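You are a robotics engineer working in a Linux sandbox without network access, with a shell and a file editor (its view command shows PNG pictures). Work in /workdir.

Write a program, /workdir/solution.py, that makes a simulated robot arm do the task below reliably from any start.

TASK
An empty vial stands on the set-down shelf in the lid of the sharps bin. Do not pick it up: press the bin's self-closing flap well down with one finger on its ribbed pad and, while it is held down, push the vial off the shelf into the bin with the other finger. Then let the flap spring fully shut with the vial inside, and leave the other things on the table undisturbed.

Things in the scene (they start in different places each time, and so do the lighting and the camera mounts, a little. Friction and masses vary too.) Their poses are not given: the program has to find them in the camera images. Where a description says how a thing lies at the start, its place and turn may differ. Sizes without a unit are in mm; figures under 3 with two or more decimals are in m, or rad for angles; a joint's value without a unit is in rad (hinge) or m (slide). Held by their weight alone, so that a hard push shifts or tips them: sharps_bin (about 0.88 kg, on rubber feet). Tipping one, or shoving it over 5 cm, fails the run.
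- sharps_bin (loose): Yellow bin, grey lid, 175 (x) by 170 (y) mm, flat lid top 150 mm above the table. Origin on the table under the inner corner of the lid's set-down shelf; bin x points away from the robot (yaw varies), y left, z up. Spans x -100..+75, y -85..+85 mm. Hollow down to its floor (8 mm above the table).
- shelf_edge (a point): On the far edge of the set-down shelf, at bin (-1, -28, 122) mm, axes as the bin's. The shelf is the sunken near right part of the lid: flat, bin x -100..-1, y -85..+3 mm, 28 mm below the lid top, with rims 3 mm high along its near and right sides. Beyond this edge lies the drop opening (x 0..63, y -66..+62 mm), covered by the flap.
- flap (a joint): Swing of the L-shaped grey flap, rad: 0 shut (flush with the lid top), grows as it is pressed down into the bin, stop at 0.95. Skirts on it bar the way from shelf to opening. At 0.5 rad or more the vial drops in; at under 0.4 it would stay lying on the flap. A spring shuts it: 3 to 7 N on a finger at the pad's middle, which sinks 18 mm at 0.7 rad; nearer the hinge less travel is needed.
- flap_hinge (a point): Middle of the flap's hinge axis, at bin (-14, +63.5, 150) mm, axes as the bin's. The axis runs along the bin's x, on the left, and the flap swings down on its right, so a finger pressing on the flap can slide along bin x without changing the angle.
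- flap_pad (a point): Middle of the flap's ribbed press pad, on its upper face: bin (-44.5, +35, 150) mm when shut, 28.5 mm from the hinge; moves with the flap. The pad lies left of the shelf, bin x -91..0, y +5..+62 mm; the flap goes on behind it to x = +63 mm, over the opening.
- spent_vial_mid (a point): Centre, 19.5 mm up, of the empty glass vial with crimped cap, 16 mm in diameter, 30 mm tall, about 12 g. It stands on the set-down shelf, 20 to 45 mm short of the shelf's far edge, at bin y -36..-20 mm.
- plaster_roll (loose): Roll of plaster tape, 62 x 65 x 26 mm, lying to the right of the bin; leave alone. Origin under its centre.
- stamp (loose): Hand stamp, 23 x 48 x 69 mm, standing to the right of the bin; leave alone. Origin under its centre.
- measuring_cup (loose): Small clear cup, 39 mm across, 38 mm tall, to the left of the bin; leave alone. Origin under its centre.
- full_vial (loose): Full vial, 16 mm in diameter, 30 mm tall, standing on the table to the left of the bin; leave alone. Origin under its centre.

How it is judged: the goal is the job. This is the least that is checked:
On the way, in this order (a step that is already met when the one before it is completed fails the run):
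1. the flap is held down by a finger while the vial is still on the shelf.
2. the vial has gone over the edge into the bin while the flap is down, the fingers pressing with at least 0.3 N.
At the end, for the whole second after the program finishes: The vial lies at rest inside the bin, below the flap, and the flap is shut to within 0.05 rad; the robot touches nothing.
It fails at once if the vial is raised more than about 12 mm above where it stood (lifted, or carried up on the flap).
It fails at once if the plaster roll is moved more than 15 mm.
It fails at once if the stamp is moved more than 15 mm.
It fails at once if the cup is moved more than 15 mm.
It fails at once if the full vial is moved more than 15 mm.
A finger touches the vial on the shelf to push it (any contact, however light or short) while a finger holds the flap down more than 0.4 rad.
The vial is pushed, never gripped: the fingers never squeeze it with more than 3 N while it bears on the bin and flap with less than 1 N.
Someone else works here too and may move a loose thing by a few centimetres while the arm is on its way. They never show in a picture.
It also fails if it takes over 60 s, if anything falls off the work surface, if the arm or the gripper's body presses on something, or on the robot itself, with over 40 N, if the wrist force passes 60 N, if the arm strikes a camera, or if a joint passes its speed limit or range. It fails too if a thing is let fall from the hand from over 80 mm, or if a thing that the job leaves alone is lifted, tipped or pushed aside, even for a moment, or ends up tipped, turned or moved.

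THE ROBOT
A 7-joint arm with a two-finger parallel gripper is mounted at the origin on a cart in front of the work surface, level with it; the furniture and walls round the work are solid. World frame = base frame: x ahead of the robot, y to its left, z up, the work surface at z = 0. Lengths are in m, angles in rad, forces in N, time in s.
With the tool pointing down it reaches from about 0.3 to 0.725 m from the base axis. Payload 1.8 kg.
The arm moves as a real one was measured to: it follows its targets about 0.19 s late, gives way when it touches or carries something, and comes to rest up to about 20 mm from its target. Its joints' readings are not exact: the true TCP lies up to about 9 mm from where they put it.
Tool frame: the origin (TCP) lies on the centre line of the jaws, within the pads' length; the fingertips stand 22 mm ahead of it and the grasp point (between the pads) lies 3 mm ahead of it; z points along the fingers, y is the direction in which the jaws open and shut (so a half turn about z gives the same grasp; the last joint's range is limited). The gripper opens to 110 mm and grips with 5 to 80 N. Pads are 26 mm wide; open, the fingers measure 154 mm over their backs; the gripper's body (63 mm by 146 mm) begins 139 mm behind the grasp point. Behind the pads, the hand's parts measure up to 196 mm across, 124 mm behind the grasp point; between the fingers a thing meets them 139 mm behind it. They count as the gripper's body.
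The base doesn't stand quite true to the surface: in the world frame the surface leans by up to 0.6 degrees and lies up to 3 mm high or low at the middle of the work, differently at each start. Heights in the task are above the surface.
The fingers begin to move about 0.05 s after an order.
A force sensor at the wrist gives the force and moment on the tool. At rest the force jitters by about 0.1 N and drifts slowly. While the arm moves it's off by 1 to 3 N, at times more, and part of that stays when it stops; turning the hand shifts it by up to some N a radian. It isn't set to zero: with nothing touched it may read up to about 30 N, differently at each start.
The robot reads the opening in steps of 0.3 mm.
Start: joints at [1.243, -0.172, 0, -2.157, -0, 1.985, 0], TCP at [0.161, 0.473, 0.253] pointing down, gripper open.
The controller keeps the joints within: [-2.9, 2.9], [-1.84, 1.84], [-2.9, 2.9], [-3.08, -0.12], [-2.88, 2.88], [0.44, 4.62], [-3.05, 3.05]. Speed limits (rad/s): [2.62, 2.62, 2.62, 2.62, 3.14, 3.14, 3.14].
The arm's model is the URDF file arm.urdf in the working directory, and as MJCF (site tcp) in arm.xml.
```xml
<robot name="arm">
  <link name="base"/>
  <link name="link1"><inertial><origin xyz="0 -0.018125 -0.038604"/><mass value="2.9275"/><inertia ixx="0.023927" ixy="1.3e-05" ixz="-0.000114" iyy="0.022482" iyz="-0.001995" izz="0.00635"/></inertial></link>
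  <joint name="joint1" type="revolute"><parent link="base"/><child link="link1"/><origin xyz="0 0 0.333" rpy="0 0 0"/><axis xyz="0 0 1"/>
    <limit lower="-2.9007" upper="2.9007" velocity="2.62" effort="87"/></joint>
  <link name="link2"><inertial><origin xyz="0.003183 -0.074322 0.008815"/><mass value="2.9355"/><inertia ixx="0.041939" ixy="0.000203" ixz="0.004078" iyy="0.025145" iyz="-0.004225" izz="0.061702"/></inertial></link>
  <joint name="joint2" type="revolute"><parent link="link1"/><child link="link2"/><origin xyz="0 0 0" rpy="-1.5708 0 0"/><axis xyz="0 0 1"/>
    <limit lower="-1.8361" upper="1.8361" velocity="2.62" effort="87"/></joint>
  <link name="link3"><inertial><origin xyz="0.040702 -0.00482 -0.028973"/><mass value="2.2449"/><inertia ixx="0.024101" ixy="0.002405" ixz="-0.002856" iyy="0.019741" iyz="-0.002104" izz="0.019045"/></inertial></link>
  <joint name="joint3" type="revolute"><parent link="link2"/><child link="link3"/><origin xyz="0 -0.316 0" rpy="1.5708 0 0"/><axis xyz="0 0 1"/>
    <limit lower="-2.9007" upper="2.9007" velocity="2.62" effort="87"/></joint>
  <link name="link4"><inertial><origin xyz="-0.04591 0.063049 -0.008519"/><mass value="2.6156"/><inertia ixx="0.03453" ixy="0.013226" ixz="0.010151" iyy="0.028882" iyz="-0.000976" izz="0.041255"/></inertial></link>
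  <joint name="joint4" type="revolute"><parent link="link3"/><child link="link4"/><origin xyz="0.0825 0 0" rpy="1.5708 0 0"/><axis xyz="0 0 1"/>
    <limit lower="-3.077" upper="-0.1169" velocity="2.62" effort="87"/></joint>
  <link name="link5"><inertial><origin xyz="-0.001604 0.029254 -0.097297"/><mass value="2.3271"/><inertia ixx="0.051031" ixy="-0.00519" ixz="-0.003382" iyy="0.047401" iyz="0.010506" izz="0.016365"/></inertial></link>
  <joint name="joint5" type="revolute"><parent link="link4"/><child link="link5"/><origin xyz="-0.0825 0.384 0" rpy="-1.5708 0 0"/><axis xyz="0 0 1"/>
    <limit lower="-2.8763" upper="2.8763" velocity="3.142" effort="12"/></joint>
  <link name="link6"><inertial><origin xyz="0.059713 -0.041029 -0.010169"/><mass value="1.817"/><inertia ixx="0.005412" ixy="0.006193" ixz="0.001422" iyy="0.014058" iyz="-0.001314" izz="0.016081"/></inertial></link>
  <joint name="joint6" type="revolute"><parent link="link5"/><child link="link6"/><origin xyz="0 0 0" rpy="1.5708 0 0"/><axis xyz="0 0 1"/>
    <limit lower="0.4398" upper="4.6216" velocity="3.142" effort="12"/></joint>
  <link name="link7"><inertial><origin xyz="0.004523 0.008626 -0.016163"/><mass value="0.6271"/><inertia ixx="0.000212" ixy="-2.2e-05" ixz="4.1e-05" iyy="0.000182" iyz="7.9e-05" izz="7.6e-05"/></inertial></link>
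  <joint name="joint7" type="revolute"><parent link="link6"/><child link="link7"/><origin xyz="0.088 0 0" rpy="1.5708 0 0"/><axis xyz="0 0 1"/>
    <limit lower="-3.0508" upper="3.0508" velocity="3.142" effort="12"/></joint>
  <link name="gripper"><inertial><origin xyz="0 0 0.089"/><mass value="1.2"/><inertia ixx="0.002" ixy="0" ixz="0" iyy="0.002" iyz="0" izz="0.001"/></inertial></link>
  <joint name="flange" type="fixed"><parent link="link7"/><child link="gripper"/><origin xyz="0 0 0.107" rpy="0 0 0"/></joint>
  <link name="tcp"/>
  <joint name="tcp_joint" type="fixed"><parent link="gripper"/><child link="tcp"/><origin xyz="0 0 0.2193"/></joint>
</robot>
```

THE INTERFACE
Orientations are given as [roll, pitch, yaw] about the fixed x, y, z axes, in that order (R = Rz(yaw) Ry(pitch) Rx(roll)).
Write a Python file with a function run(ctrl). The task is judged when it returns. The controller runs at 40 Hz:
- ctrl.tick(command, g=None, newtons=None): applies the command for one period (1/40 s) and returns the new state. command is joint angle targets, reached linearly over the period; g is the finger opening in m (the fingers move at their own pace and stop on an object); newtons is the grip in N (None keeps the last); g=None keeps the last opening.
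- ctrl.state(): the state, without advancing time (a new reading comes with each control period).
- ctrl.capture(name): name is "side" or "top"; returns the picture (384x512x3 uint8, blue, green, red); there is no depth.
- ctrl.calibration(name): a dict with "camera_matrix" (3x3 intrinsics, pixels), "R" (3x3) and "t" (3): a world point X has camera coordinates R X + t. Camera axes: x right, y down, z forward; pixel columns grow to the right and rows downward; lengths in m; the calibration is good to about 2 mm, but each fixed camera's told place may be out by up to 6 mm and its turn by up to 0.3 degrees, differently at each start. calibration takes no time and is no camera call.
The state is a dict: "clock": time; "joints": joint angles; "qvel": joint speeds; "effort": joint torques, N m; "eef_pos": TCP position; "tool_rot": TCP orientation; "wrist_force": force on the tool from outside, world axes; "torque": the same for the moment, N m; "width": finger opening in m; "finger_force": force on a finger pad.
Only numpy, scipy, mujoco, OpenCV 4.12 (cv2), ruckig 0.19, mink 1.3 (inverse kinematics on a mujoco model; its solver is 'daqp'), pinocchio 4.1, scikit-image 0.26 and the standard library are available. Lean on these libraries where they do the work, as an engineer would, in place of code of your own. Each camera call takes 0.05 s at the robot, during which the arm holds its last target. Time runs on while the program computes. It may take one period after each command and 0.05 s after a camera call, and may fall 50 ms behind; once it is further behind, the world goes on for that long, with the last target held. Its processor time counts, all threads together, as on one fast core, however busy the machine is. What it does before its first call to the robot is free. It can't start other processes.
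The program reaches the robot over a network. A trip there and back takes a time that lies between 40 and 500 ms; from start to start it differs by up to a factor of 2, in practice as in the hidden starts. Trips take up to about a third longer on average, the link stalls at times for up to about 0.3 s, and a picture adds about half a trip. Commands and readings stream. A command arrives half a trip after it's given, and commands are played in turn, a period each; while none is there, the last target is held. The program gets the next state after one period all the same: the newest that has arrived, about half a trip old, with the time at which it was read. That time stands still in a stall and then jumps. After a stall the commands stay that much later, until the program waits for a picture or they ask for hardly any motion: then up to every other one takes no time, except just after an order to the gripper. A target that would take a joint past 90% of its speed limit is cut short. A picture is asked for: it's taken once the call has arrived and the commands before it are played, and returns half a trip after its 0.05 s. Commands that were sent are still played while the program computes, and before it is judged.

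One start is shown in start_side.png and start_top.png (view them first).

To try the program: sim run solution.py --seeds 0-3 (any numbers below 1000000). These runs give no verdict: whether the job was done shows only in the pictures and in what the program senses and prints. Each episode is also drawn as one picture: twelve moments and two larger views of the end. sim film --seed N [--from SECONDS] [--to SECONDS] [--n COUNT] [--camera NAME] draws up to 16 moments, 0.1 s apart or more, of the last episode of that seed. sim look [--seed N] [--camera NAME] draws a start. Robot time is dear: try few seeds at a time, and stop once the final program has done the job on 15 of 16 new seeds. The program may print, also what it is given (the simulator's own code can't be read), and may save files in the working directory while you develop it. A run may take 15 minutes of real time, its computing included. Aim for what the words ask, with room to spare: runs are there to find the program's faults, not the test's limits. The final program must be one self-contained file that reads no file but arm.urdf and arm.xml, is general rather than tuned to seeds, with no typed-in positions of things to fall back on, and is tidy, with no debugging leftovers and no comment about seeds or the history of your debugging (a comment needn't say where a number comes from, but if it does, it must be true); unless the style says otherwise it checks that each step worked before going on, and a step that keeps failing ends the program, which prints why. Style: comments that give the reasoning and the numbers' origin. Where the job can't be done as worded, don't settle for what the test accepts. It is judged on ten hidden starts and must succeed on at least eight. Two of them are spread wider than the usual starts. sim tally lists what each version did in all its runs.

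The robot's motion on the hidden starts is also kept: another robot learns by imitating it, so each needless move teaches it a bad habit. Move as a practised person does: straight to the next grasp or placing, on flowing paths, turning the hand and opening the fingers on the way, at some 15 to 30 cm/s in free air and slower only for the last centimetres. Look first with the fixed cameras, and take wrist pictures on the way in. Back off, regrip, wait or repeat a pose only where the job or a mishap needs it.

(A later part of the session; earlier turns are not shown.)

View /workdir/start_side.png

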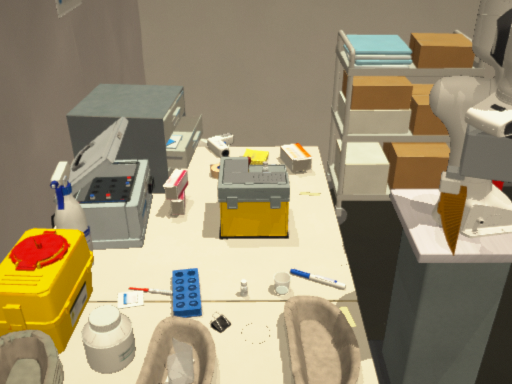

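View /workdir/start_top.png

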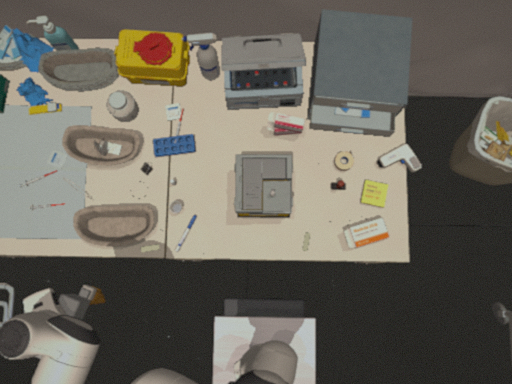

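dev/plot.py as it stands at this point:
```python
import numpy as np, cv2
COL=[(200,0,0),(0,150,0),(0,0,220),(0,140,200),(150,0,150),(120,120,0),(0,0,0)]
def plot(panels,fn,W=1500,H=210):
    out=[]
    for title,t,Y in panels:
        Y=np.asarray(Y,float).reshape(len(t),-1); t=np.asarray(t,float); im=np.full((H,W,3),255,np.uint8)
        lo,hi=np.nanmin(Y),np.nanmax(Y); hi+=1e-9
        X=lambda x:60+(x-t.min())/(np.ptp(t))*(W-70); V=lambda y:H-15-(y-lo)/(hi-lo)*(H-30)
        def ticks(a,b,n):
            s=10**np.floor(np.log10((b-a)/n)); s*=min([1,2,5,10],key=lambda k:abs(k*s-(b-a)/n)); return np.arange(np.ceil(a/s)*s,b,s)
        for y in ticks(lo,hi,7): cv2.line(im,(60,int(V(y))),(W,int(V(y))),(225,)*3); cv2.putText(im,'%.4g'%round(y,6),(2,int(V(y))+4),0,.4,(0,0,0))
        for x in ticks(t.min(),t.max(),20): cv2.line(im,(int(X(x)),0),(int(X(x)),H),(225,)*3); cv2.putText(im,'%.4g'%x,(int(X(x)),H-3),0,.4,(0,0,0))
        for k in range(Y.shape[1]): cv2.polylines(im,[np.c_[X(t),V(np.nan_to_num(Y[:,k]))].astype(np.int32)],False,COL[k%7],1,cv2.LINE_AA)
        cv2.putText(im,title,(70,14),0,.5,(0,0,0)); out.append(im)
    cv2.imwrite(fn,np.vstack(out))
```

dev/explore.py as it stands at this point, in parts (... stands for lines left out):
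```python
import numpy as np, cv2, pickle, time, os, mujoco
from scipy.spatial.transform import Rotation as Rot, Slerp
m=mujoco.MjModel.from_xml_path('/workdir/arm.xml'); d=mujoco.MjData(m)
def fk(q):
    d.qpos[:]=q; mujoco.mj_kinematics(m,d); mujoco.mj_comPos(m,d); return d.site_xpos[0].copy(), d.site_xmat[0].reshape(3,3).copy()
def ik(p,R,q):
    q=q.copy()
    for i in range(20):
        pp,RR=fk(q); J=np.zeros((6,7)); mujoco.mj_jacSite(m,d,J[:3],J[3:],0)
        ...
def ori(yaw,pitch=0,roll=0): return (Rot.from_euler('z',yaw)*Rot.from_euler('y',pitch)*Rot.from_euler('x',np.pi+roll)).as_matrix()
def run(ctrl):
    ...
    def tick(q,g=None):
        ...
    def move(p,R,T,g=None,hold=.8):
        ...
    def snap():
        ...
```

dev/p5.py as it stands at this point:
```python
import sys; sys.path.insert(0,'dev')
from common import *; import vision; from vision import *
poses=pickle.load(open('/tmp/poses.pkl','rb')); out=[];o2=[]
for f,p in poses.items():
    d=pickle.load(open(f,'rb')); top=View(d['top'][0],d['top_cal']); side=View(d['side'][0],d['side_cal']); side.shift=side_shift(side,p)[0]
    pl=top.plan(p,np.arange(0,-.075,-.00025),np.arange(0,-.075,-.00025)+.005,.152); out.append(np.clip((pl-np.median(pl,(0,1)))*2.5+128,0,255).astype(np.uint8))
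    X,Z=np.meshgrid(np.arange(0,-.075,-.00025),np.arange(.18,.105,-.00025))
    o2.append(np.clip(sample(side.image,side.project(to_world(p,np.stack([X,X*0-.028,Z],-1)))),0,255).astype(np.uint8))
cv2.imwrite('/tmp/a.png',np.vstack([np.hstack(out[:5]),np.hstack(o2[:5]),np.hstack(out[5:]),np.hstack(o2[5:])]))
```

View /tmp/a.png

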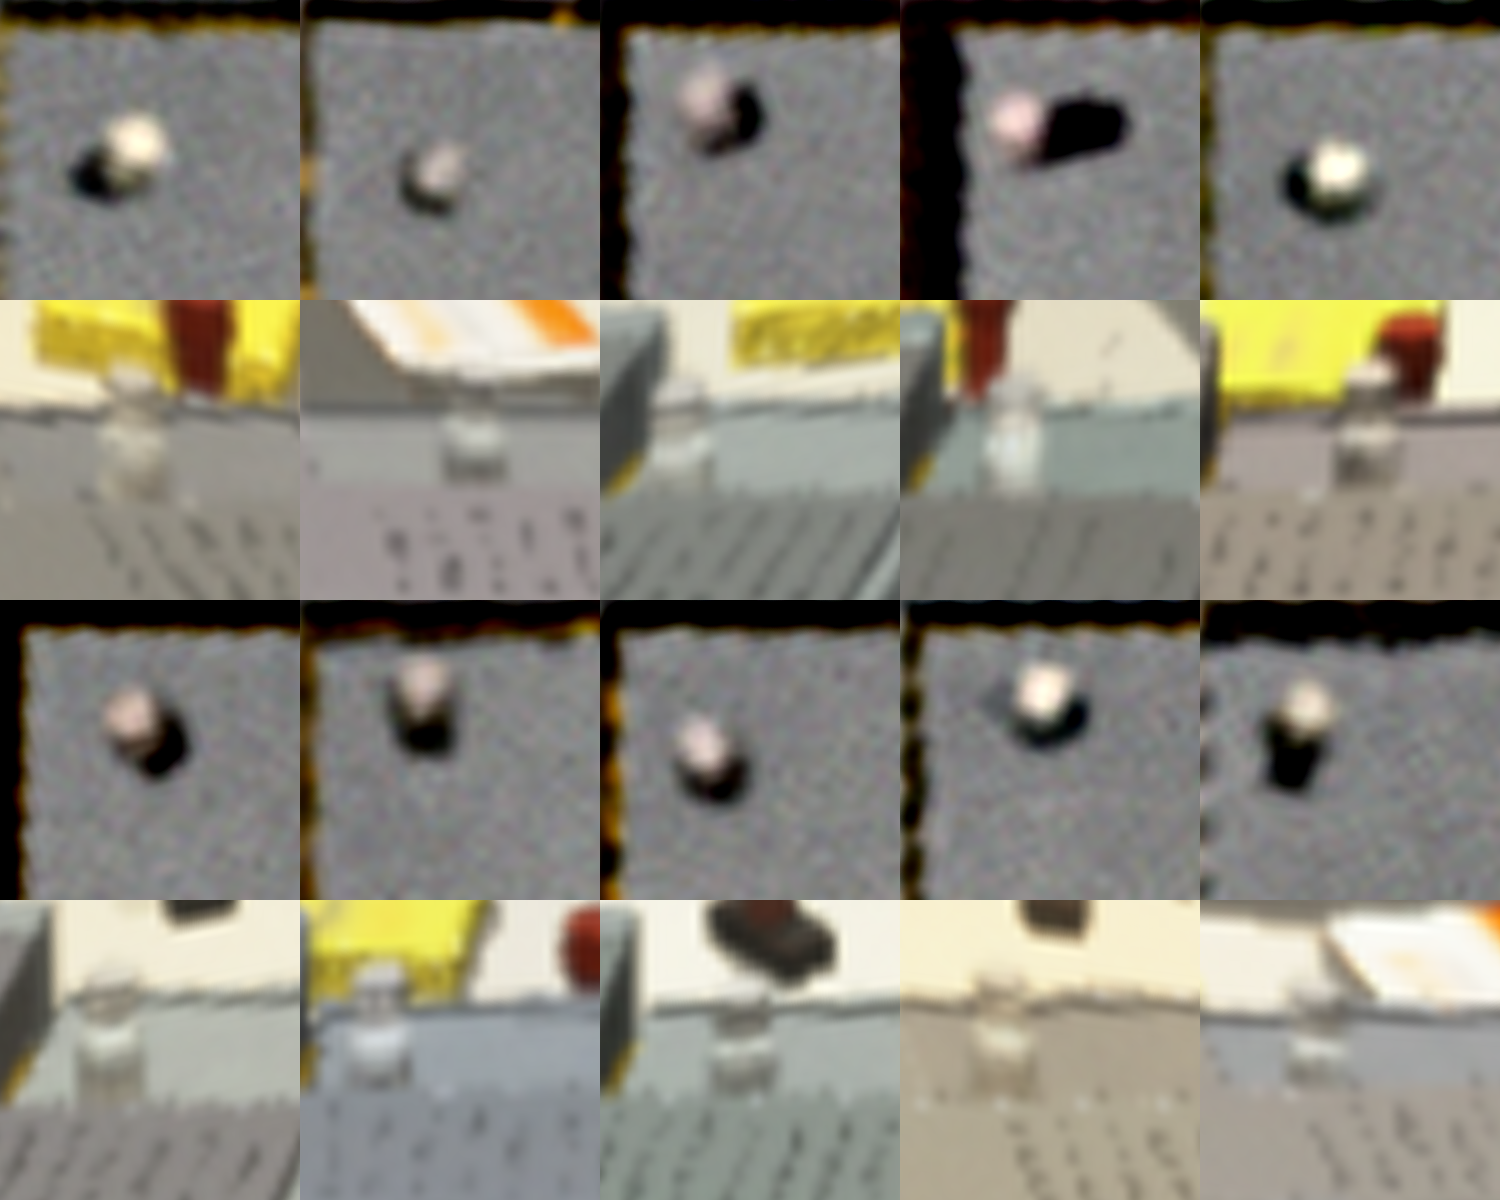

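```bash
cd /workdir; cat > solution.py <<'E'
"""Hold the sharps bin's flap down with the left finger and sweep the vial in with the right.

The jaws stand across the bin, one fingertip over the flap's pad and the other behind the vial.
The hand sinks until the flap is well open, then slides along the hinge: the flap's angle stays
as it is while the side of the right finger pushes the vial over the shelf's edge.

That side is a wedge only some 10 mm wide where it meets the vial, less than the cameras and the
joint readings may be out. So the fingers are measured in the same pictures as the bin (Scene),
and the soft arm is steered with a model of its springs and friction (Arm).
"""
from collections import deque, namedtuple
from pathlib import Path

import cv2
import mink
import mujoco
import numpy as np
import ruckig
from scipy.interpolate import BSpline
from scipy.optimize import least_squares
from scipy.spatial.transform import Rotation, Slerp

MM = 1e-3
DT = 1 / 40

# --- Sizes from the task's description (bin frame, tool frame) ---
LID_Z, SHELF_Z = 150 * MM, 122 * MM
SHELF_EDGE_X = -1 * MM
HINGE_Y = 63.5 * MM
PAD_NEAR_X = -91 * MM
VIAL_RADIUS, VIAL_HEIGHT = 8 * MM, 30 * MM
TIP_AHEAD = 22 * MM
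FINGER_HALF_WIDTH = 13 * MM

# --- Shapes and colours measured in the cameras' pictures ---
# A finger is a wedge with a flat inner face: (height above the tip, thickness).
FINGER_PROFILE = np.array([(0, 2.5), (14, 10), (34, 20.5), (54, 28.5), (74, 34)]) * MM
# Seen from above, in mm: the lid top's outer edges, and the thin gaps round the shut flap.
LID_EDGES = [((-95, 84), (70, 84)), ((75, -80), (75, 80)), ((5, -84), (70, -84)), ((0, -80), (0, 0))]
LID_GAPS = [((63.5, -62), (63.5, 58)), ((-88, 63.5), (60, 63.5)), ((4, -67), (60, -67)),
            ((-92, 8), (-92, 58)), ((-88, 4), (-4, 4))]
# Seen from the side, in mm, clockwise round the yellow left wall: the lid's lower edge with its
# two clips, and the black foot. The wall's upright ends depend on the bin's yaw.
WALL_EDGES = [((66, 85, 110), (57, 85, 110)), ((52.7, 87, 104), (52.7, 87, 94)),
              ((26.4, 87, 94), (26.4, 87, 104)), ((20, 85, 110), (-45, 85, 110)),
              ((-51.4, 87, 104), (-51.4, 87, 94)), ((-77.7, 87, 94), (-77.7, 87, 104)),
              ((-82, 85, 110), (-91, 85, 110)), ((-90, 85, 9.3), (65, 85, 9.3))]
WALL_CORNERS = np.array([(x, y, 0) for x in (-95.7, 70.5) for y in (-80.5, 80.5)])
# Hue range in degrees and least saturation; the bin shows at about 50, the fingers at about 37.
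YELLOW = (43, 62), 0.6
ORANGE = (25, 43), 0.55

# --- The plan ---
PUSH_Z = SHELF_Z + 5 * MM    # low, so that the vial slides and does not topple
FLAP_ANGLE = 0.72            # midway between the 0.5 rad needed and the stop at 0.95
HOVER_Z = LID_Z + 12 * MM    # clears the vial's cap by 10 mm
LOOK_Z = LID_Z + 40 * MM
AIM = 4.5 * MM               # vial's axis to the inner face: mid wedge at half the vial's height
LOOK_ANGLE = np.radians(22)  # between hand and top camera's ray: the wrist then hides no fingertip
ATTEMPTS = 3


class Failed(Exception):
    """A step did not work; the message says why."""


class Frame(namedtuple("Frame", "pos rot")):
    def to_world(self, points):
        return np.asarray(points) @ self.rot.T + self.pos

    def to_local(self, points):
        return (np.asarray(points) - self.pos) @ self.rot


def rotation(vector):
    return cv2.Rodrigues(np.asarray(vector, float))[0]


def on_table(x, y, yaw):
    return Frame(np.array([x, y, 0.0]), rotation([0, 0, yaw]))


class Kinematics:
    """The arm's model. A hand pose is the tool frame moved to midway between the fingertips."""

    def __init__(self):
        self.model = mujoco.MjModel.from_xml_path(str(Path(__file__).with_name("arm.xml")))
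        self.model.site("tcp").pos[2] += TIP_AHEAD
        self.data = mujoco.MjData(self.model)
        self.config = mink.Configuration(self.model)
        self.reach = mink.FrameTask("tcp", "site", position_cost=1.0, orientation_cost=0.3)
        # Holding joint 3 uses up the spare freedom and keeps the elbow upright.
        self.elbow = mink.PostureTask(self.model, cost=np.eye(7)[2])
        self.limits = [mink.ConfigurationLimit(self.model, min_distance_from_limits=0.04)]

    def hand(self, q):
        self.data.qpos[:] = q
        mujoco.mj_kinematics(self.model, self.data)
        return Frame(self.data.site_xpos[0].copy(), self.data.site_xmat[0].reshape(3, 3).copy())

    def dynamics(self, q, acceleration):
        """Jacobians of the fingertips' position and of the flange, and the inertial torque."""
        self.hand(q)
        mujoco.mj_comPos(self.model, self.data)
        mujoco.mj_makeM(self.model, self.data)
        tips, flange, torque = np.zeros((3, 7)), np.zeros((6, 7)), np.zeros(7)
        mujoco.mj_jacSite(self.model, self.data, tips, None, 0)
        mujoco.mj_jacBody(self.model, self.data, flange[:3], flange[3:], self.model.body("gripper").id)
        mujoco.mj_mulM(self.model, self.data, torque, acceleration)
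        return tips, flange, torque

    def track(self, q, hands):
        """Joint angles through a row of closely spaced hand poses, going on from q."""
        self.config.update(q)
        self.elbow.set_target(q)
        path = []
        for hand in hands:
            self.reach.set_target(mink.SE3.from_rotation_and_translation(mink.SO3.from_matrix(hand.rot), hand.pos))
            step = mink.solve_ik(self.config, [self.reach, self.elbow], DT, "daqp", 1e-6, limits=self.limits)
            self.config.integrate_inplace(step, DT)
            path.append(self.config.q)
        if np.linalg.norm(self.hand(path[-1]).pos - hands[-1].pos) > 3 * MM:
            raise Failed("the bin is out of the arm's reach")
        return np.array(path)


# ------------------------------------------------------------------ pictures

class Camera(namedtuple("Camera", "matrix frame")):
    def project(self, points):
        p = self.frame.to_local(points) @ self.matrix.T
        return p[..., :2] / p[..., 2:]

    def on_level(self, pixel, z):
        ray = self.frame.rot @ np.linalg.solve(self.matrix, [*pixel, 1])
        return self.frame.pos + ray * (z - self.frame.pos[2]) / ray[2]


# Outline points of a thing in its own frame, the pixels where they were found and the outline's
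# normals there. joints is the arm's reading if the thing is the hand, None if it is the bin.
Sighting = namedtuple("Sighting", "camera joints points pixels normals")


def sample(image, pixels, how=cv2.INTER_CUBIC):
    return cv2.remap(image, pixels.astype(np.float32), None, how, borderMode=cv2.BORDER_REPLICATE)


def pieces(segments, length):
    """Cut segments into pieces of about this length, each a row of 8 points."""
    rows = []
    for a, b in segments:
        ends = np.linspace(a, b, max(1, round(np.linalg.norm(np.subtract(b, a)) / length)) + 1)
        rows.append(np.linspace(ends[:-1], ends[1:], 8, axis=1))
    return np.concatenate(rows)


def normals(outline):
    """Unit normals of projected pieces, pointing out of an outline that runs clockwise."""
    n = (outline[:, -1] - outline[:, 0]) @ [[0, -1], [1, 0]]
    return n / np.linalg.norm(n, axis=1, keepdims=True)


class View:
    """One picture, its camera as well as it is known, and the robot's state when it was taken."""

    def __init__(self, name, image, camera, state):
        self.name, self.camera, self.state = name, camera, state
        self.image = image.astype(np.float32)
        self.hsv = cv2.cvtColor(image, cv2.COLOR_BGR2HSV_FULL)

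    def project(self, frame, points):
        return self.camera.project(frame.to_world(points))

    def plan(self, frame, xs, ys, z):
        """The picture redrawn on a level grid in this frame."""
        return sample(self.image, self.project(frame, np.stack(np.broadcast_arrays(xs[:, None], ys, z), -1)))

    def mask(self, hue, saturation):
        low, high = (round(h * 256 / 360) for h in hue)
        return cv2.inRange(self.hsv, (low, round(255 * saturation), 35), (high, 255, 255)) // 255

    def snap(self, outline, gap=False):
        """Find each piece's edge (or thin dark gap) within 1.5 px, to an eighth of a pixel."""
        n, steps = normals(outline), np.arange(-24, 25) / 8
        across = outline[:, :, None] + steps[:, None] * n[:, None, None]
        profile = sample(self.image, across.reshape(-1, len(steps), 2)).reshape(*across.shape[:3], 3).mean(1)
        if gap:  # A gap shows black or the yellow inside; both are dark in blue.
            before, middle, after = profile[:, :-24, 0], profile[:, 12:-12, 0], profile[:, 24:, 0]
            strength = np.minimum(before, after) / 2 + (before + after) / 4 - middle
        else:
            strength = np.linalg.norm(profile[:, 16:-8] - profile[:, 8:-16], axis=2)
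        best = strength.argmax(1)
        found = (strength.max(1) > 4) & (best > 0) & (best < strength.shape[1] - 1)
        return outline.mean(1) + steps[12 + best, None] * n, n, found

    def sight(self, frame, outline, colour, reach, joints=None):
        """Slide an outline up to reach px onto a patch of this colour and snap it to its edges."""
        flat = self.project(frame, outline)
        steps = np.arange(-reach, reach + 0.1, 0.5)
        shifts = np.stack(np.meshgrid(steps, steps), -1).reshape(-1, 1, 2)
        patch = cv2.GaussianBlur(self.mask(*colour).astype(np.float32), (0, 0), 0.7)
        middles, n = flat.mean(1) + shifts, normals(flat)
        inside, outside = (sample(patch, middles + d * n, cv2.INTER_LINEAR) for d in (-1.5, 1.5))
        # Each direction gets a like say, or a finger's long sides would outvote its short tip.
        best = ((inside - outside) @ (1 / (2 + (n @ n.T > 0.85).sum(1)))).argmax()
        pixels, n, found = self.snap(flat + shifts[best])
        found &= inside[best] - outside[best] > 0.4
        return Sighting(self.name, joints, outline.mean(1)[found], pixels[found], n[found])


def yellow_things(side):
    """Table positions of the yellow things in reach that are big enough to be the bin."""
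    _, _, stats, centres = cv2.connectedComponentsWithStats(side.mask(*YELLOW))
    # The wall shows 2000 px or more; its middle is 55 mm up and 85 mm left of the bin's origin.
    spots = [side.camera.on_level(c, 55 * MM)[:2] - (0, 85 * MM)
             for c, area in zip(centres[1:], stats[1:, cv2.CC_STAT_AREA]) if area > 700]
    return [s for s in spots if 0.3 < np.linalg.norm(s) < 0.85]


def search_lid(top, spot):
    """Best match of the lid's lines within 80 mm and 45 degrees: (score, (x, y, yaw))."""
    cell, half = 2.5, 40
    grid = np.arange(-72, 73) * cell * MM
    lines = np.zeros((2, 2 * half + 1, 2 * half + 1), np.float32)
    for segment in LID_EDGES + LID_GAPS:
        (x0, y0), (x1, y1) = np.round(np.array(segment) / cell).astype(int) + half
        lines[int(y0 == y1), x0:x1 + 1, y0:y1 + 1] = 1
    matches = []
    for yaw in np.arange(-0.78, 0.79, 0.03):
        frame = on_table(*spot, yaw)
        plan = top.plan(frame, grid, grid, LID_Z)
        # Gradients are capped so that the faint gaps count as much as hard shadows.
        gx, gy = (np.sqrt(np.minimum(cv2.transform(cv2.Sobel(plan, -1, k, 1 - k, ksize=1) ** 2,
                                                   np.full((1, 3), 0.25)) ** 0.5, 25)) for k in (0, 1))
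        score = cv2.matchTemplate(cv2.GaussianBlur(gx - gy, (0, 0), 0.8), lines[0] - lines[1], cv2.TM_CCORR)
        _, peak, _, (j, i) = cv2.minMaxLoc(score)
        matches.append((peak / lines.sum(), (*frame.to_world([grid[i + half], grid[j + half], 0])[:2], yaw)))
    return max(matches)


def sight_lid(top, spots):
    """The bin's (x, y, yaw) by the top camera alone, and the lid's edges as found."""
    score, place = max((search_lid(top, spot) for spot in spots), default=(0, None))
    if score < 1.3:  # The lid scores about 2, other square things about 1.
        raise Failed("the bin's lid is not to be seen")
    edges, gaps = (pieces([[(*p, LID_Z / MM) for p in s] for s in lines], 25) * MM for lines in (LID_EDGES, LID_GAPS))
    for _ in range(3):
        snaps = [top.snap(top.project(on_table(*place), part), gap=part is gaps) for part in (edges, gaps)]
        pixels, n, found = (np.concatenate(column) for column in zip(*snaps))
        seen = Sighting("top", None, np.vstack([edges, gaps]).mean(1)[found], pixels[found], n[found])
        place = least_squares(lambda p: misfit(seen, top.camera, on_table(*p)), place, loss="cauchy", f_scale=0.4).x
    return place, seen


def sight_wall(side, bin_frame):
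    order = side.project(bin_frame, WALL_CORNERS * MM)[:, 0].argsort()
    far, near = WALL_CORNERS[order[0]], WALL_CORNERS[order[-1]]
    ends = [(far + (0, 0, 20), far + (0, 0, 90)), (near + (0, 0, 90), near + (0, 0, 20))]
    # Both cameras' errors together come to at most some 25 mm, or 11 px.
    seen = side.sight(bin_frame, pieces(WALL_EDGES + ends, 18) * MM, YELLOW, 11)
    if len(seen.points) < 12:
        raise Failed("the bin's wall is not where it was expected")
    return seen


def sight_fingers(view, hand, reach):
    """The outline of the two fingers' lower 74 mm, except where one lies over the other."""
    wedges = [np.array([(x, sign * (view.state["width"] / 2 + y), -height) for height, thickness in FINGER_PROFILE
                        for y in (0, thickness) for x in (-FINGER_HALF_WIDTH, FINGER_HALF_WIDTH)]) for sign in (1, -1)]
    flats = [view.project(hand, wedge).astype(np.float32) for wedge in wedges]
    hulls = [cv2.convexHull(flat, returnPoints=False).ravel() for flat in flats]
    outline = []
    for own, other in ((0, 1), (1, 0)):
        cut = len(wedges[own]) - 4  # The last four corners only end the model, not the finger.
        sides = [wedges[own][[a, b]] for a, b in zip(hulls[own], np.roll(hulls[own], -1)) if min(a, b) < cut]
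        outline += [piece for piece in pieces(sides, 6 * MM) if cv2.pointPolygonTest(
            flats[other][hulls[other]], view.project(hand, piece.mean(0)), True) < -2]
    return view.sight(hand, np.array(outline), ORANGE, reach, view.state["joints"])


def misfit(seen, camera, frame):
    """How far, in px, the thing at this frame would lie from its outline as seen."""
    return ((camera.project(frame.to_world(seen.points)) - seen.pixels) * seen.normals).sum(1)


def find_vial(top, bin_frame):
    """The vial's (x, y) in the bin's frame, or None if the shelf is empty.

    Its cap is a spot brighter than nearly all of a ring round it, which the edge of a shadow is
    not. The contrast is greatest in red, and taken as a ratio it holds in shade too.
    """
    xs, ys = np.arange(-110, 12.0) * MM, np.arange(-95, 16.0) * MM
    red = np.log(np.maximum(top.plan(bin_frame, xs, ys, SHELF_Z + VIAL_HEIGHT)[..., 2], 1))
    smooth = cv2.GaussianBlur(red, (0, 0), 2.0)
    ring = [np.roll(smooth, (round(11 * np.cos(a)), round(11 * np.sin(a))), (0, 1)) for a in np.arange(16) * np.pi / 8]
    level = np.percentile(ring, 75, axis=0)
    x, y = np.meshgrid(xs, ys, indexing="ij")
    on_shelf = (x > -88 * MM) & (x < -2 * MM) & (y > -73 * MM) & (y < -4 * MM)
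    peak = np.unravel_index(np.where(on_shelf, smooth - level, -1).argmax(), red.shape)
    if smooth[peak] - level[peak] < 0.045:
        return None
    cap = np.maximum(red - level[peak], 0) * (np.hypot(x - x[peak], y - y[peak]) < VIAL_RADIUS)
    return np.array([np.average(x, weights=cap), np.average(y, weights=cap)])


class Scene:
    """Where the bin, the vial and the hand truly are.

    The joints' zero errors, both cameras' mounting errors and the bin's pose are fitted together
    to the outlines seen. They cannot all be told apart, but what the job needs, the fingers'
    place on the bin, is well fixed once both cameras have seen the two side by side.
    """

    JOINTS, TOP, SIDE, BIN = slice(0, 7), slice(7, 13), slice(13, 19), slice(19, 25)
    # Likely size of each error. Cameras (shift, turn) and table (height, lean) after the task's
    # bounds; the joints as fitted to pictures of the hand; the bin is free on the table.
    SPREAD = np.r_[[0.007] * 4, [0.018] * 3, ([4 * MM] * 3 + [0.003] * 3) * 2, 0.05, 0.05, 2 * MM, 0.006, 0.006, 0.2]

    def __init__(self, ctrl, kinematics):
        self.ctrl, self.kinematics = ctrl, kinematics
        self.told = {}
        for name in ("top", "side"):
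            cal = ctrl.calibration(name)
            self.told[name] = Camera(cal["camera_matrix"], Frame(-cal["R"].T @ cal["t"], cal["R"].T))
        self.errors = np.zeros(len(self.SPREAD))
        self.rough_bin = self.bin = self.vial = None
        self.of_hand, self.of_bin = [], []

    @property
    def joint_errors(self):
        return self.errors[self.JOINTS]

    def hand(self, joints):
        return self.kinematics.hand(joints + self.joint_errors)

    @staticmethod
    def nudged(frame, error):
        return Frame(frame.pos + error[:3], rotation(error[3:]) @ frame.rot)

    def camera(self, name, errors):
        told = self.told[name]
        return Camera(told.matrix, self.nudged(told.frame, errors[self.TOP if name == "top" else self.SIDE]))

    def view(self, name):
        image = self.ctrl.capture(name)
        return View(name, image, self.camera(name, self.errors), self.ctrl.state())

    def fit(self):
        def residuals(scaled):
            errors = scaled * self.SPREAD
            cameras = {name: self.camera(name, errors) for name in self.told}
            bin_frame = self.nudged(self.rough_bin, errors[self.BIN])
            px = np.concatenate(
                [misfit(s, cameras[s.camera], bin_frame) for s in self.of_bin]
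                + [misfit(s, cameras[s.camera], self.kinematics.hand(s.joints + errors[self.JOINTS])) for s in self.of_hand])
            # Edges are good to about 0.4 px; those further out pull no harder.
            return np.r_[px / 0.4 / (1 + (px / 0.4) ** 2) ** 0.25, scaled]

        self.errors = least_squares(residuals, self.errors / self.SPREAD, ftol=1e-3, x_scale=1.0).x * self.SPREAD
        self.bin = self.nudged(self.rough_bin, self.errors[self.BIN])

    def survey(self, reach):
        """Find the bin afresh with both cameras. Returns the vial's place and the fingers' sightings."""
        top, side = self.view("top"), self.view("side")
        place, lid = sight_lid(top, yellow_things(side))
        self.rough_bin = on_table(*place)
        self.errors[self.BIN] = 0
        self.of_bin = [lid, sight_wall(side, self.rough_bin)]
        fingers = [sight_fingers(view, self.hand(view.state["joints"]), reach) for view in (top, side)]
        fingers = [seen for seen in fingers if len(seen.points) >= 12]
        self.of_hand += fingers
        self.fit()
        return find_vial(top, self.rough_bin), len(fingers) == 2

    def confirm(self):
        """With the arm over the bin only the side camera sees: check the bin, refine the hand."""
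        side = self.view("side")
        wall = sight_wall(side, self.bin)
        if np.percentile(abs(misfit(wall, side.camera, self.bin)), 80) > 1.2:
            raise Failed("the bin was moved")
        self.of_bin.append(wall)
        self.of_hand.append(sight_fingers(side, self.hand(side.state["joints"]), 3))
        self.fit()


# -------------------------------------------------------------------- motion

def timing(length, speed, acceleration):
    """Share of the way done at each period of a smooth move from rest to rest."""
    move = ruckig.InputParameter(1)
    move.target_position = [length]
    move.max_velocity, move.max_acceleration, move.max_jerk = [speed], [acceleration], [6 * acceleration]
    profile = ruckig.Trajectory(1)
    ruckig.Ruckig(1).calculate(move, profile)
    times = np.arange(1, np.ceil(profile.duration / DT) + 1) * DT
    return np.clip([profile.at_time(t)[0][0] / length for t in times], 0, 1)


class Arm:
    """Follows paths to about a millimetre, though the arm is soft and its readings come late.

    The robot pulls each joint to its target through springs and dampers, so a target is set
    ahead of the path by the stretch that damping, inertia, friction and the flap will take up.
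    """

    # Fitted to joint torques and lags logged in free air: springs and dampers in the joints and
    # at the flange, each joint's dry friction, and the steady torque it lacks.
    JOINT_SPRING, FLANGE_SPRING = np.diag([40, 30, 50, 25, 35, 25, 10]), np.diag([400] * 3 + [15] * 3)
    JOINT_DAMPER, FLANGE_DAMPER = np.diag([4, 6, 5, 5, 3, 2, 1]), np.diag([37] * 3 + [2] * 3)
    FRICTION = np.array([0.88, 1.2, 0.75, 0.97, 0.8, 0.72, 0.54])
    SAG = np.array([-0.2, -2.05, 0.1, 1.07, -0.1, -0.1, 0.0])
    TRIM_RATE = 1.0    # 1/s: stable with readings that are up to 0.6 s behind the commands
    FORCE_LIMIT = 16   # N: over twice the flap's 7 N, and far below the wrist's 60 N

    def __init__(self, ctrl, scene):
        self.ctrl, self.scene, self.kinematics = ctrl, scene, scene.kinematics
        self.state = ctrl.state()
        self.planned = deque([self.state["joints"]] * 22, maxlen=22)  # 0.55 s: a trip and a stall
        self.trim, self.slip = np.zeros(7), np.zeros(7)
        self.force_zero, self.force = self.state["wrist_force"], np.zeros(3)
        self.on_flap = False
        self.width = None

    def tips(self):
        """Where the point between the fingertips is, in the bin's frame."""
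        return self.scene.bin.to_local(self.scene.hand(self.state["joints"]).pos)

    def zero_force(self):
        self.state = self.ctrl.state()
        self.force_zero, self.force = self.state["wrist_force"], np.zeros(3)

    def flap_load(self, q):
        """The flap's force on the finger: its spring along its normal, and the drag along the hinge.

        Friction down the slope is left out on purpose: it vanishes once the finger slides along
        the hinge, and the hand would then swerve if it had been leaning on it.
        """
        bin_frame = self.scene.bin
        angle = flap_angle(bin_frame.to_local(self.scene.hand(q).pos), self.width)
        normal = np.array([0, -np.sin(angle), np.cos(angle)])
        felt = self.force @ bin_frame.rot
        return bin_frame.rot @ (np.clip(felt @ normal, 0, 7) * normal + [np.clip(felt[0], -7, 0), 0, 0])

    def step(self, q, velocity=np.zeros(7), acceleration=np.zeros(7)):
        tips, flange, torque = self.kinematics.dynamics(q, acceleration)
        # The link's delay varies, so the reading is compared with the nearest recent point of the path.
        errors = np.array(self.planned)[:-4] - self.state["joints"]
        error = errors[np.argmin(np.linalg.norm(errors @ tips.T, axis=1))]
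        self.planned.append(q)
        slow = 1 / (1 + (np.linalg.norm(velocity) / 0.4) ** 4)
        self.trim = np.clip(self.trim + slow * self.TRIM_RATE * DT * error, -0.04, 0.04)
        # Friction is met in the direction the joint is to move, or, if it rests, has yet to move.
        self.slip += 0.5 * (np.clip(velocity / 0.01 + slow * np.clip(error / 0.002, -0.9, 0.9), -1, 1) - self.slip)
        torque += (self.JOINT_DAMPER + flange.T @ self.FLANGE_DAMPER @ flange) @ velocity
        torque += self.FRICTION * self.slip + self.SAG
        if self.on_flap:
            torque -= self.flap_load(q) @ tips
        stretch = np.linalg.solve(self.JOINT_SPRING + flange.T @ self.FLANGE_SPRING @ flange, torque)
        self.state = self.ctrl.tick(q + stretch + self.trim, self.width, 60)
        self.force += 0.25 * (self.state["wrist_force"] - self.force_zero - self.force)

    def move(self, points, rot, speed, acceleration, turn_from=0.0, watch=None):
        """Move the fingertips on a smooth curve drawn toward points (bin frame), ending on the last.

        The hand turns to rot (world frame) over the part of the way that follows turn_from.
        """
        start = self.scene.hand(self.planned[-1])
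        corners = np.vstack([start.pos, self.scene.bin.to_world(points)])
        degree = min(2, len(points))
        knots = np.r_[[0] * degree, np.linspace(0, 1, len(corners) - degree + 1), [1] * degree]
        curve = BSpline(knots, corners, degree)(np.linspace(0, 1, 200))
        way = np.r_[0, np.linalg.norm(np.diff(curve, axis=0), axis=1).cumsum()]
        turn = Rotation.from_matrix([start.rot, rot])
        # A turn about the fingertips swings the flange, 0.24 m behind them; that counts as way too.
        swing = 0.24 * np.linalg.norm(start.rot[:, 2] - rot[:, 2]) / (1 - turn_from)
        shares = timing(max(way[-1], swing, MM), speed, acceleration)
        places = np.column_stack([np.interp(shares * way[-1], way, axis) for axis in curve.T])
        turned = np.clip((shares - turn_from) / (1 - turn_from), 0, 1)
        if turn_from:
            turned = turned ** 2 * (2 - turned)
        hands = [Frame(*pose) for pose in zip(places, Slerp([0, 1], turn)(turned).as_matrix())]
        offset = self.scene.joint_errors
        path = self.kinematics.track(self.planned[-1] + offset, hands + hands[-1:]) - offset
        path = np.vstack([self.planned[-1], path])
        velocity = np.gradient(path, DT, axis=0)
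        for sample_of_path in list(zip(path, velocity, np.gradient(velocity, DT, axis=0)))[1:]:
            self.step(*sample_of_path)
            if watch:
                watch()

    def settle(self, arrived, seconds, watch=None):
        """Hold the path's end until arrived() is true; False if that takes longer than this."""
        for _ in range(round(seconds / DT)):
            if arrived():
                return True
            self.step(self.planned[-1])
            if watch:
                watch()
        return arrived()

    def guard(self):
        if np.linalg.norm(self.force) > self.FORCE_LIMIT:
            raise Failed("a finger met something hard")


# ------------------------------------------------------------------- the job

def flap_angle(tips, width):
    """The angle to which the left fingertip's outer edge holds the flap."""
    return np.arctan2(max(LID_Z - tips[2], 0), HINGE_Y - (tips[1] + width / 2 + FINGER_PROFILE[0, 1]))


class Stroke:
    """The opening, and the fingertips' way in the bin's frame, for a vial at this place."""

    def __init__(self, vial):
        depth = LID_Z - PUSH_Z
        self.lever = depth / np.sin(FLAP_ANGLE)
        left = HINGE_Y - depth / np.tan(FLAP_ANGLE) - FINGER_PROFILE[0, 1]
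        right = vial[1] + AIM
        self.width, y = left - right, (left + right) / 2
        # Come down 10 mm behind the vial, or, if the pad is too short for that, share the room.
        touching = vial[0] - VIAL_RADIUS - FINGER_HALF_WIDTH
        room = touching - (PAD_NEAR_X + FINGER_HALF_WIDTH)
        x = touching - min(10 * MM, room / 2)
        # The fingertip follows the pad's arc about the hinge, so it need not slip on the way down.
        self.press = [(x, y + self.lever * (np.cos(FLAP_ANGLE) - np.cos(a)), LID_Z - self.lever * np.sin(a))
                      for a in np.linspace(0, FLAP_ANGLE, 4)]
        self.hover = np.array([*self.press[0][:2], HOVER_Z])
        self.look = np.array([x - 15 * MM, self.hover[1], LOOK_Z])
        self.start = np.array(self.press[-1])
        # The finger's side ends just past the edge, with the vial's axis a whole radius beyond it.
        self.end = np.array([SHELF_EDGE_X + 2 * MM - FINGER_HALF_WIDTH, y, PUSH_Z])


def upright(scene):
    """The hand pointing down, its jaws across the bin."""
    return scene.bin.rot @ np.diag([1.0, -1.0, -1.0])


def leaning(scene, point):
    """The hand leaning back toward the robot, so that the top camera sees past the wrist."""
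    tips = scene.bin.to_world(point)
    outward = np.array([*tips[:2], 0]) / np.linalg.norm(tips[:2])
    ray = tips - scene.told["top"].frame.pos
    lean = LOOK_ANGLE + np.arctan2(ray @ outward, -ray[2])
    return rotation(lean * np.cross(outward, [0, 0, 1])) @ upright(scene)


def approach(arm, scene):
    """Reach to just short of the shelf and look again, as someone may have moved the bin."""
    for _ in range(ATTEMPTS):
        stroke = Stroke(scene.vial)
        arm.width = stroke.width
        arm.move([stroke.look], leaning(scene, stroke.look), 0.3, 0.7)
        vial, fingers_seen = scene.survey(reach=9)
        if vial is not None:
            scene.vial = vial
        if vial is not None and fingers_seen:
            return
    raise Failed("the vial and the fingers cannot be seen together")


def line_up(arm, scene, stroke):
    arm.width = stroke.width
    arm.move([stroke.hover + (0, 0, 15 * MM), stroke.hover], upright(scene), 0.2, 0.5)
    arm.settle(lambda: np.linalg.norm(arm.tips() - stroke.hover) < 3 * MM, 1.0)
    scene.confirm()


def press(arm, scene, stroke):
    arm.zero_force()
    arm.on_flap = True
    arm.move(stroke.press, upright(scene), 0.04, 0.15, watch=arm.guard)
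    in_line = arm.settle(lambda: (abs(arm.tips() - stroke.start)[1:] < 1.5 * MM).all(), 2.5, arm.guard)
    if flap_angle(arm.tips(), stroke.width) < 0.6 or np.linalg.norm(arm.force) < 1.0:
        raise Failed("the flap is not held down")
    if not in_line and abs(arm.tips()[1] - stroke.start[1]) > 4 * MM:
        raise Failed("the finger is not in line with the vial")


def push(arm, scene, stroke):
    arm.move([stroke.end], upright(scene), 0.03, 0.08, watch=arm.guard)
    if not arm.settle(lambda: arm.tips()[0] > stroke.end[0] - 2 * MM, 2.5, arm.guard):
        raise Failed("the push stopped short of the edge")


def withdraw(arm, scene, stroke):
    """Rise with the flap, which so shuts gently, and draw back to where the top camera sees the lid."""
    x, y, _ = scene.bin.to_local(scene.hand(arm.planned[-1]).pos)
    arm.on_flap = False
    way = [(x, y, LID_Z), (x, y, LOOK_Z), stroke.look + (0, 0, 10 * MM)]
    arm.move(way, leaning(scene, stroke.look), 0.2, 0.3, turn_from=0.25)


def flap_is_shut(scene):
    """The gaps round the flap's free end lie where the lid's model has them only if it is shut."""
    lid = scene.of_bin[0]
    close = abs(misfit(lid, scene.camera("top", scene.errors), scene.bin)) < 1.0
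    return close.mean() > 0.7


def run(ctrl):
    kinematics = Kinematics()
    scene = Scene(ctrl, kinematics)
    arm = Arm(ctrl, scene)
    try:
        scene.vial, _ = scene.survey(reach=14)
        if scene.vial is None:
            raise Failed("there is no vial on the shelf")
        approach(arm, scene)
        for _ in range(ATTEMPTS):
            stroke = Stroke(scene.vial)
            try:
                line_up(arm, scene, stroke)
                press(arm, scene, stroke)
                push(arm, scene, stroke)
                trouble = "the vial is still on the shelf"
            except Failed as failure:
                trouble = str(failure)
            withdraw(arm, scene, stroke)
            scene.vial, _ = scene.survey(reach=4)
            if scene.vial is None:
                break
            print(f"Attempt failed: {trouble}.")
        else:
            raise Failed(f"{ATTEMPTS} attempts failed")
        if not flap_is_shut(scene):
            raise Failed("the flap has not shut")
        print("Done: the shelf is empty and the flap is shut.")
    except Failed as failure:
        print(f"Stopped: {failure}.")
E
cat > dev/surrogate.py <<'E'
import sys; sys.path.insert(0,'/workdir'); sys.path.insert(0,'/workdir/dev')
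import numpy as np, mujoco, solution as S, time
from plot import plot
class Sim:
    def __init__(s,seed,mu=None,yerr=0.,zerr=0.):
        r=s.r=np.random.default_rng(seed)
        s.place=(r.uniform(.47,.64),r.uniform(-.06,.14),r.uniform(-.36,.36)); s.vial=np.array([r.uniform(-.046,-.021),r.uniform(-.036,-.02)])
        mu=mu or r.uniform(.6,1.2); mv=r.uniform(.25,.7); k=r.uniform(.8,1.2); s.info=f'mu {mu:.2f} mv {mv:.2f}'
        x=open('/workdir/arm.xml').read()
        V=lambda sg:' '.join(f'{a} {sg*y} {.2413-h}' for h,t in S.FINGER_PROFILE for y in(0,t) for a in(-.013,.013))
        x=x.replace('<worldbody>',f'<option timestep="0.002083333" cone="elliptic" impratio="5" integrator="implicitfast"/><default><geom solref="0.006 1" friction="{mv}"/></default><asset><mesh name="a" vertex="{V(1)}"/><mesh name="b" vertex="{V(-1)}"/></asset><worldbody>')
        x=x.replace('<site name="tcp" pos="0 0 0.2193"/>',f'<site name="tcp" pos="0 0 0.2193"/><body name="fa"><geom type="mesh" mesh="a" mass="1e-4" friction="{mu}"/></body><body name="fb"><geom type="mesh" mesh="b" mass="1e-4" friction="{mu}"/></body>')
        B=S.on_table(*s.place); v=B.to_world([*s.vial,.122])
        x=x.replace('</worldbody>',f'''<geom type="plane" size="1 1 1"/><body name="bin" pos="{s.place[0]} {s.place[1]} 0" euler="0 0 {s.place[2]}"><geom type="box" pos="-.0505 -.041 .12" size=".0495 .044 .002"/><geom type="box" pos="-.0965 .045 .13" size=".0035 .04 .02"/>
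        <body pos="0 .0635 .15"><joint name="flap" axis="1 0 0" range="0 .95" stiffness="{.1*k}" springref="-.9" damping=".004" armature="1e-4"/><geom type="box" pos="-.014 -.03 -.0015" size=".077 .0285 .0015" mass=".01" contype="2" conaffinity="4"/><geom type="box" pos=".0315 -.094 -.0015" size=".0315 .0355 .0015" mass=".01" contype="2" conaffinity="4"/></body></body>
        <body name="vial" pos="{v[0]} {v[1]} {v[2]}"><freejoint/><geom type="cylinder" size=".008 .011" pos="0 0 .011" mass=".006" contype="5"/><geom type="cylinder" size=".0065 .004" pos="0 0 .026" mass=".006" contype="5"/></body></worldbody>''').replace('mass="1e-4"','mass="1e-4" contype="5"')
        m=s.m=mujoco.MjModel.from_xml_string(x); d=s.d=mujoco.MjData(m); m.dof_frictionloss[:7]=S.Arm.FRICTION*r.uniform(.88,1.12,7); m.dof_solimp[:7,:2]=.99,.999
        s.bias=S.Arm.SAG+r.normal(0,1,7)*[.12,.25,.12,.12,.06,.08,.02]
        d.qpos[:7]=s.u=np.array([1.243,-0.172,0,-2.157,0,1.985,0]); s.B=B; s.lag=int(r.integers(6,16)); s.q=[(s.u,.11)]*s.lag; s.log=[]; s.w=.11; s.fo=np.zeros(3); s.err=np.array([0,yerr,zerr]); s.F=np.zeros(3); s.mark=[]
        s.info+=f' lag {s.lag} yaw {s.place[2]:.2f}'
        s.adv(s.u,.11)
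    def adv(s,u,g):
        m,d=s.m,s.d; s.w+=np.clip(g-s.w,-.002,.002); m.body('fa').pos[1]=s.w/2; m.body('fb').pos[1]=-s.w/2; m.body_sameframe[:]=0; A=S.Arm; J=np.zeros((6,m.nv)); gid=m.body('gripper').id; F=0
        for i in range(12):
            mujoco.mj_step1(m,d); mujoco.mj_jacBody(m,d,J[:3],J[3:],gid); j=J[:,:7]; uu=s.u+(u-s.u)*(i+1)/12
            d.qfrc_applied[:7]=(A.JOINT_SPRING+j.T@A.FLANGE_SPRING@j)@(uu-d.qpos[:7])-(A.JOINT_DAMPER+j.T@A.FLANGE_DAMPER@j)@d.qvel[:7]+d.qfrc_bias[:7]-s.bias
            mujoco.mj_step2(m,d); mujoco.mj_rnePostConstraint(m,d); F=F+(d.cfrc_ext[gid+1,3:]+d.cfrc_ext[gid+2,3:])/12
        s.u=u; sp=min(1,np.linalg.norm(d.qvel[:7])/.4); s.fo+=s.r.normal(0,.08,3)*sp-s.fo*.03*sp
        s.st=dict(clock=d.time,joints=d.qpos[:7].copy(),qvel=d.qvel[:7].copy(),wrist_force=F+s.fo+s.r.normal(0,.1+.5*sp,3),width=s.w)
        tip=s.B.to_local(d.site_xpos[0]+d.site_xmat[0].reshape(3,3)[:,2]*.022); s.log.append(np.r_[d.time,tip,F@s.B.rot,d.qpos[7],s.B.to_local(d.xipos[-1]),d.xmat[-1][8],u-d.qpos[:7]])
    def tick(s,u,g=None,n=None):
        s.q.append((np.array(u),g or .11)); s.adv(*s.q.pop(0)); return s.st
    def state(s): return s.st
    def capture(s,n):
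        s.mark.append(s.d.time)
        for i in range(s.lag+2): s.tick(*s.q[-1])
    def calibration(s,n): return dict(camera_matrix=np.eye(3),R=np.eye(3),t=-np.array([.31,.02,1.55]))
def survey(self,reach=0):
    c=self.ctrl; c.capture(0); c.capture(0); self.bin=S.Frame(c.B.to_world(c.err),c.B.rot); v=c.log[-1][8:11]
    return (v[:2].copy() if v[2]>.12 else None),True
S.Scene.survey=survey; S.Scene.confirm=lambda self:self.ctrl.capture(0); S.flap_is_shut=lambda s:True
def one(seed,show=False,**k):
    c=Sim(seed,**k); import io,contextlib; o=io.StringIO()
    with contextlib.redirect_stdout(o): S.run(c)
    L=np.array(c.log); st=S.Stroke(c.vial); T=c.mark[5] if len(c.mark)>5 else 1e9; p=(L[:,1]>c.vial[0]-.0215)&(L[:,10]>.13)&(L[:,3]<.14)&(L[:,0]<T); e=(L[p,1:4]-st.start-c.err)*1e3
    dn=(L[:,3]<.153)&(L[:,3]>.133)&(L[:,0]<(L[p,0][0] if p.any() else 1e9))
    print(seed,c.info,'T %.1f'%L[-1,0],'xdown %.1f %.1f'%(((L[dn,1]-st.start[0])*1e3).min(),((L[dn,1]-st.start[0])*1e3).max()),*(['y %.1f %.1f z %.1f %.1f'%(e[:,1].min(),e[:,1].max(),e[:,2].min(),e[:,2].max()),'flap %.2f %.2f'%(L[p,7].min(),L[p,7].max())] if p.any() else []),'Fmax %.1f'%np.linalg.norm(L[:,4:7],axis=1).max(),o.getvalue().replace('\n','|')[:70],flush=True)
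    if show:
        L=L[L[:,0]>3]; t=L[:,0]
        plot([('x',t,np.clip(L[:,1]-st.start[0],-.02,.1)*1e3),('y',t,np.clip(L[:,2]-st.start[1],-.012,.01)*1e3),('z',t,np.clip(L[:,3]-st.start[2],-.01,.04)*1e3),('F',t,L[:,4:7]),('flap,up',t,L[:,[7,11]]),('u-q',t,np.clip(L[:,12:],-.1,.1))],'/tmp/a.png')
if __name__=='__main__':
    for i in range(int(sys.argv[1])): one(i,i==int(sys.argv[2]))
E
time python dev/surrogate.py 10 0
```

View /tmp/a.png

```text
0 mu 1.15 mv 0.52 lag 6 yaw -0.33 T 10.8 xdown -0.4 -0.1 y -0.7 0.4 z 0.2 2.0 flap 0.66 0.72 Fmax 8.3 Done: the shelf is empty and the flap is shut.|
1 mu 0.85 mv 0.62 lag 10 yaw -0.26 T 12.2 xdown -0.2 -0.1 y -0.5 0.2 z -0.1 0.7 flap 0.70 0.72 Fmax 6.2 Done: the shelf is empty and the flap is shut.|
2 mu 1.04 mv 0.33 lag 12 yaw 0.23 T 12.0 xdown -0.9 -0.8 y -0.8 1.1 z -2.7 0.7 flap 0.71 0.80 Fmax 5.9 Done: the shelf is empty and the flap is shut.|
3 mu 0.86 mv 0.47 lag 15 yaw 0.22 T 12.9 xdown -0.1 0.1 y -0.1 1.3 z -3.2 1.5 flap 0.69 0.81 Fmax 5.7 Done: the shelf is empty and the flap is shut.|
4 mu 0.83 mv 0.61 lag 8 yaw 0.34 T 11.4 xdown -0.3 -0.2 y 0.1 1.0 z -1.1 1.2 flap 0.70 0.76 Fmax 5.5 Done: the shelf is empty and the flap is shut.|
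5 mu 0.83 mv 0.43 lag 9 yaw 0.01 T 11.8 xdown -1.1 -0.9 y -0.3 0.6 z -0.7 0.7 flap 0.70 0.75 Fmax 5.3 Done: the shelf is empty and the flap is shut.|
6 mu 0.98 mv 0.55 lag 13 yaw -0.09 T 12.8 xdown -0.2 -0.1 y 0.3 0.9 z -2.3 1.0 flap 0.71 0.79 Fmax 6.4 Done: the shelf is empty and the flap is shut.|
7 mu 1.12 mv 0.25 lag 14 yaw 0.20 T 12.9 xdown 0.3 0.4 y -0.6 1.4 z -2.7 1.0 flap 0.69 0.81 Fmax 8.7 Done: the shelf is empty and the flap is shut.|
8 mu 0.83 mv 0.45 lag 14 yaw -0.13 T 12.6 xdown 0.2 0.3 y -0.8 -0.3 z -0.7 0.5 flap 0.70 0.74 Fmax 5.8 Done: the shelf is empty and the flap is shut.|
9 mu 1.15 mv 0.64 lag 14 yaw 0.07 T 12.9 xdown -0.4 0.0 y -0.5 0.9 z -2.3 0.0 flap 0.71 0.79 Fmax 8.7 Done: the shelf is empty and the flap is shut.|

real	0m12.290s
user	0m10.620s
sys	0m0.530s
```

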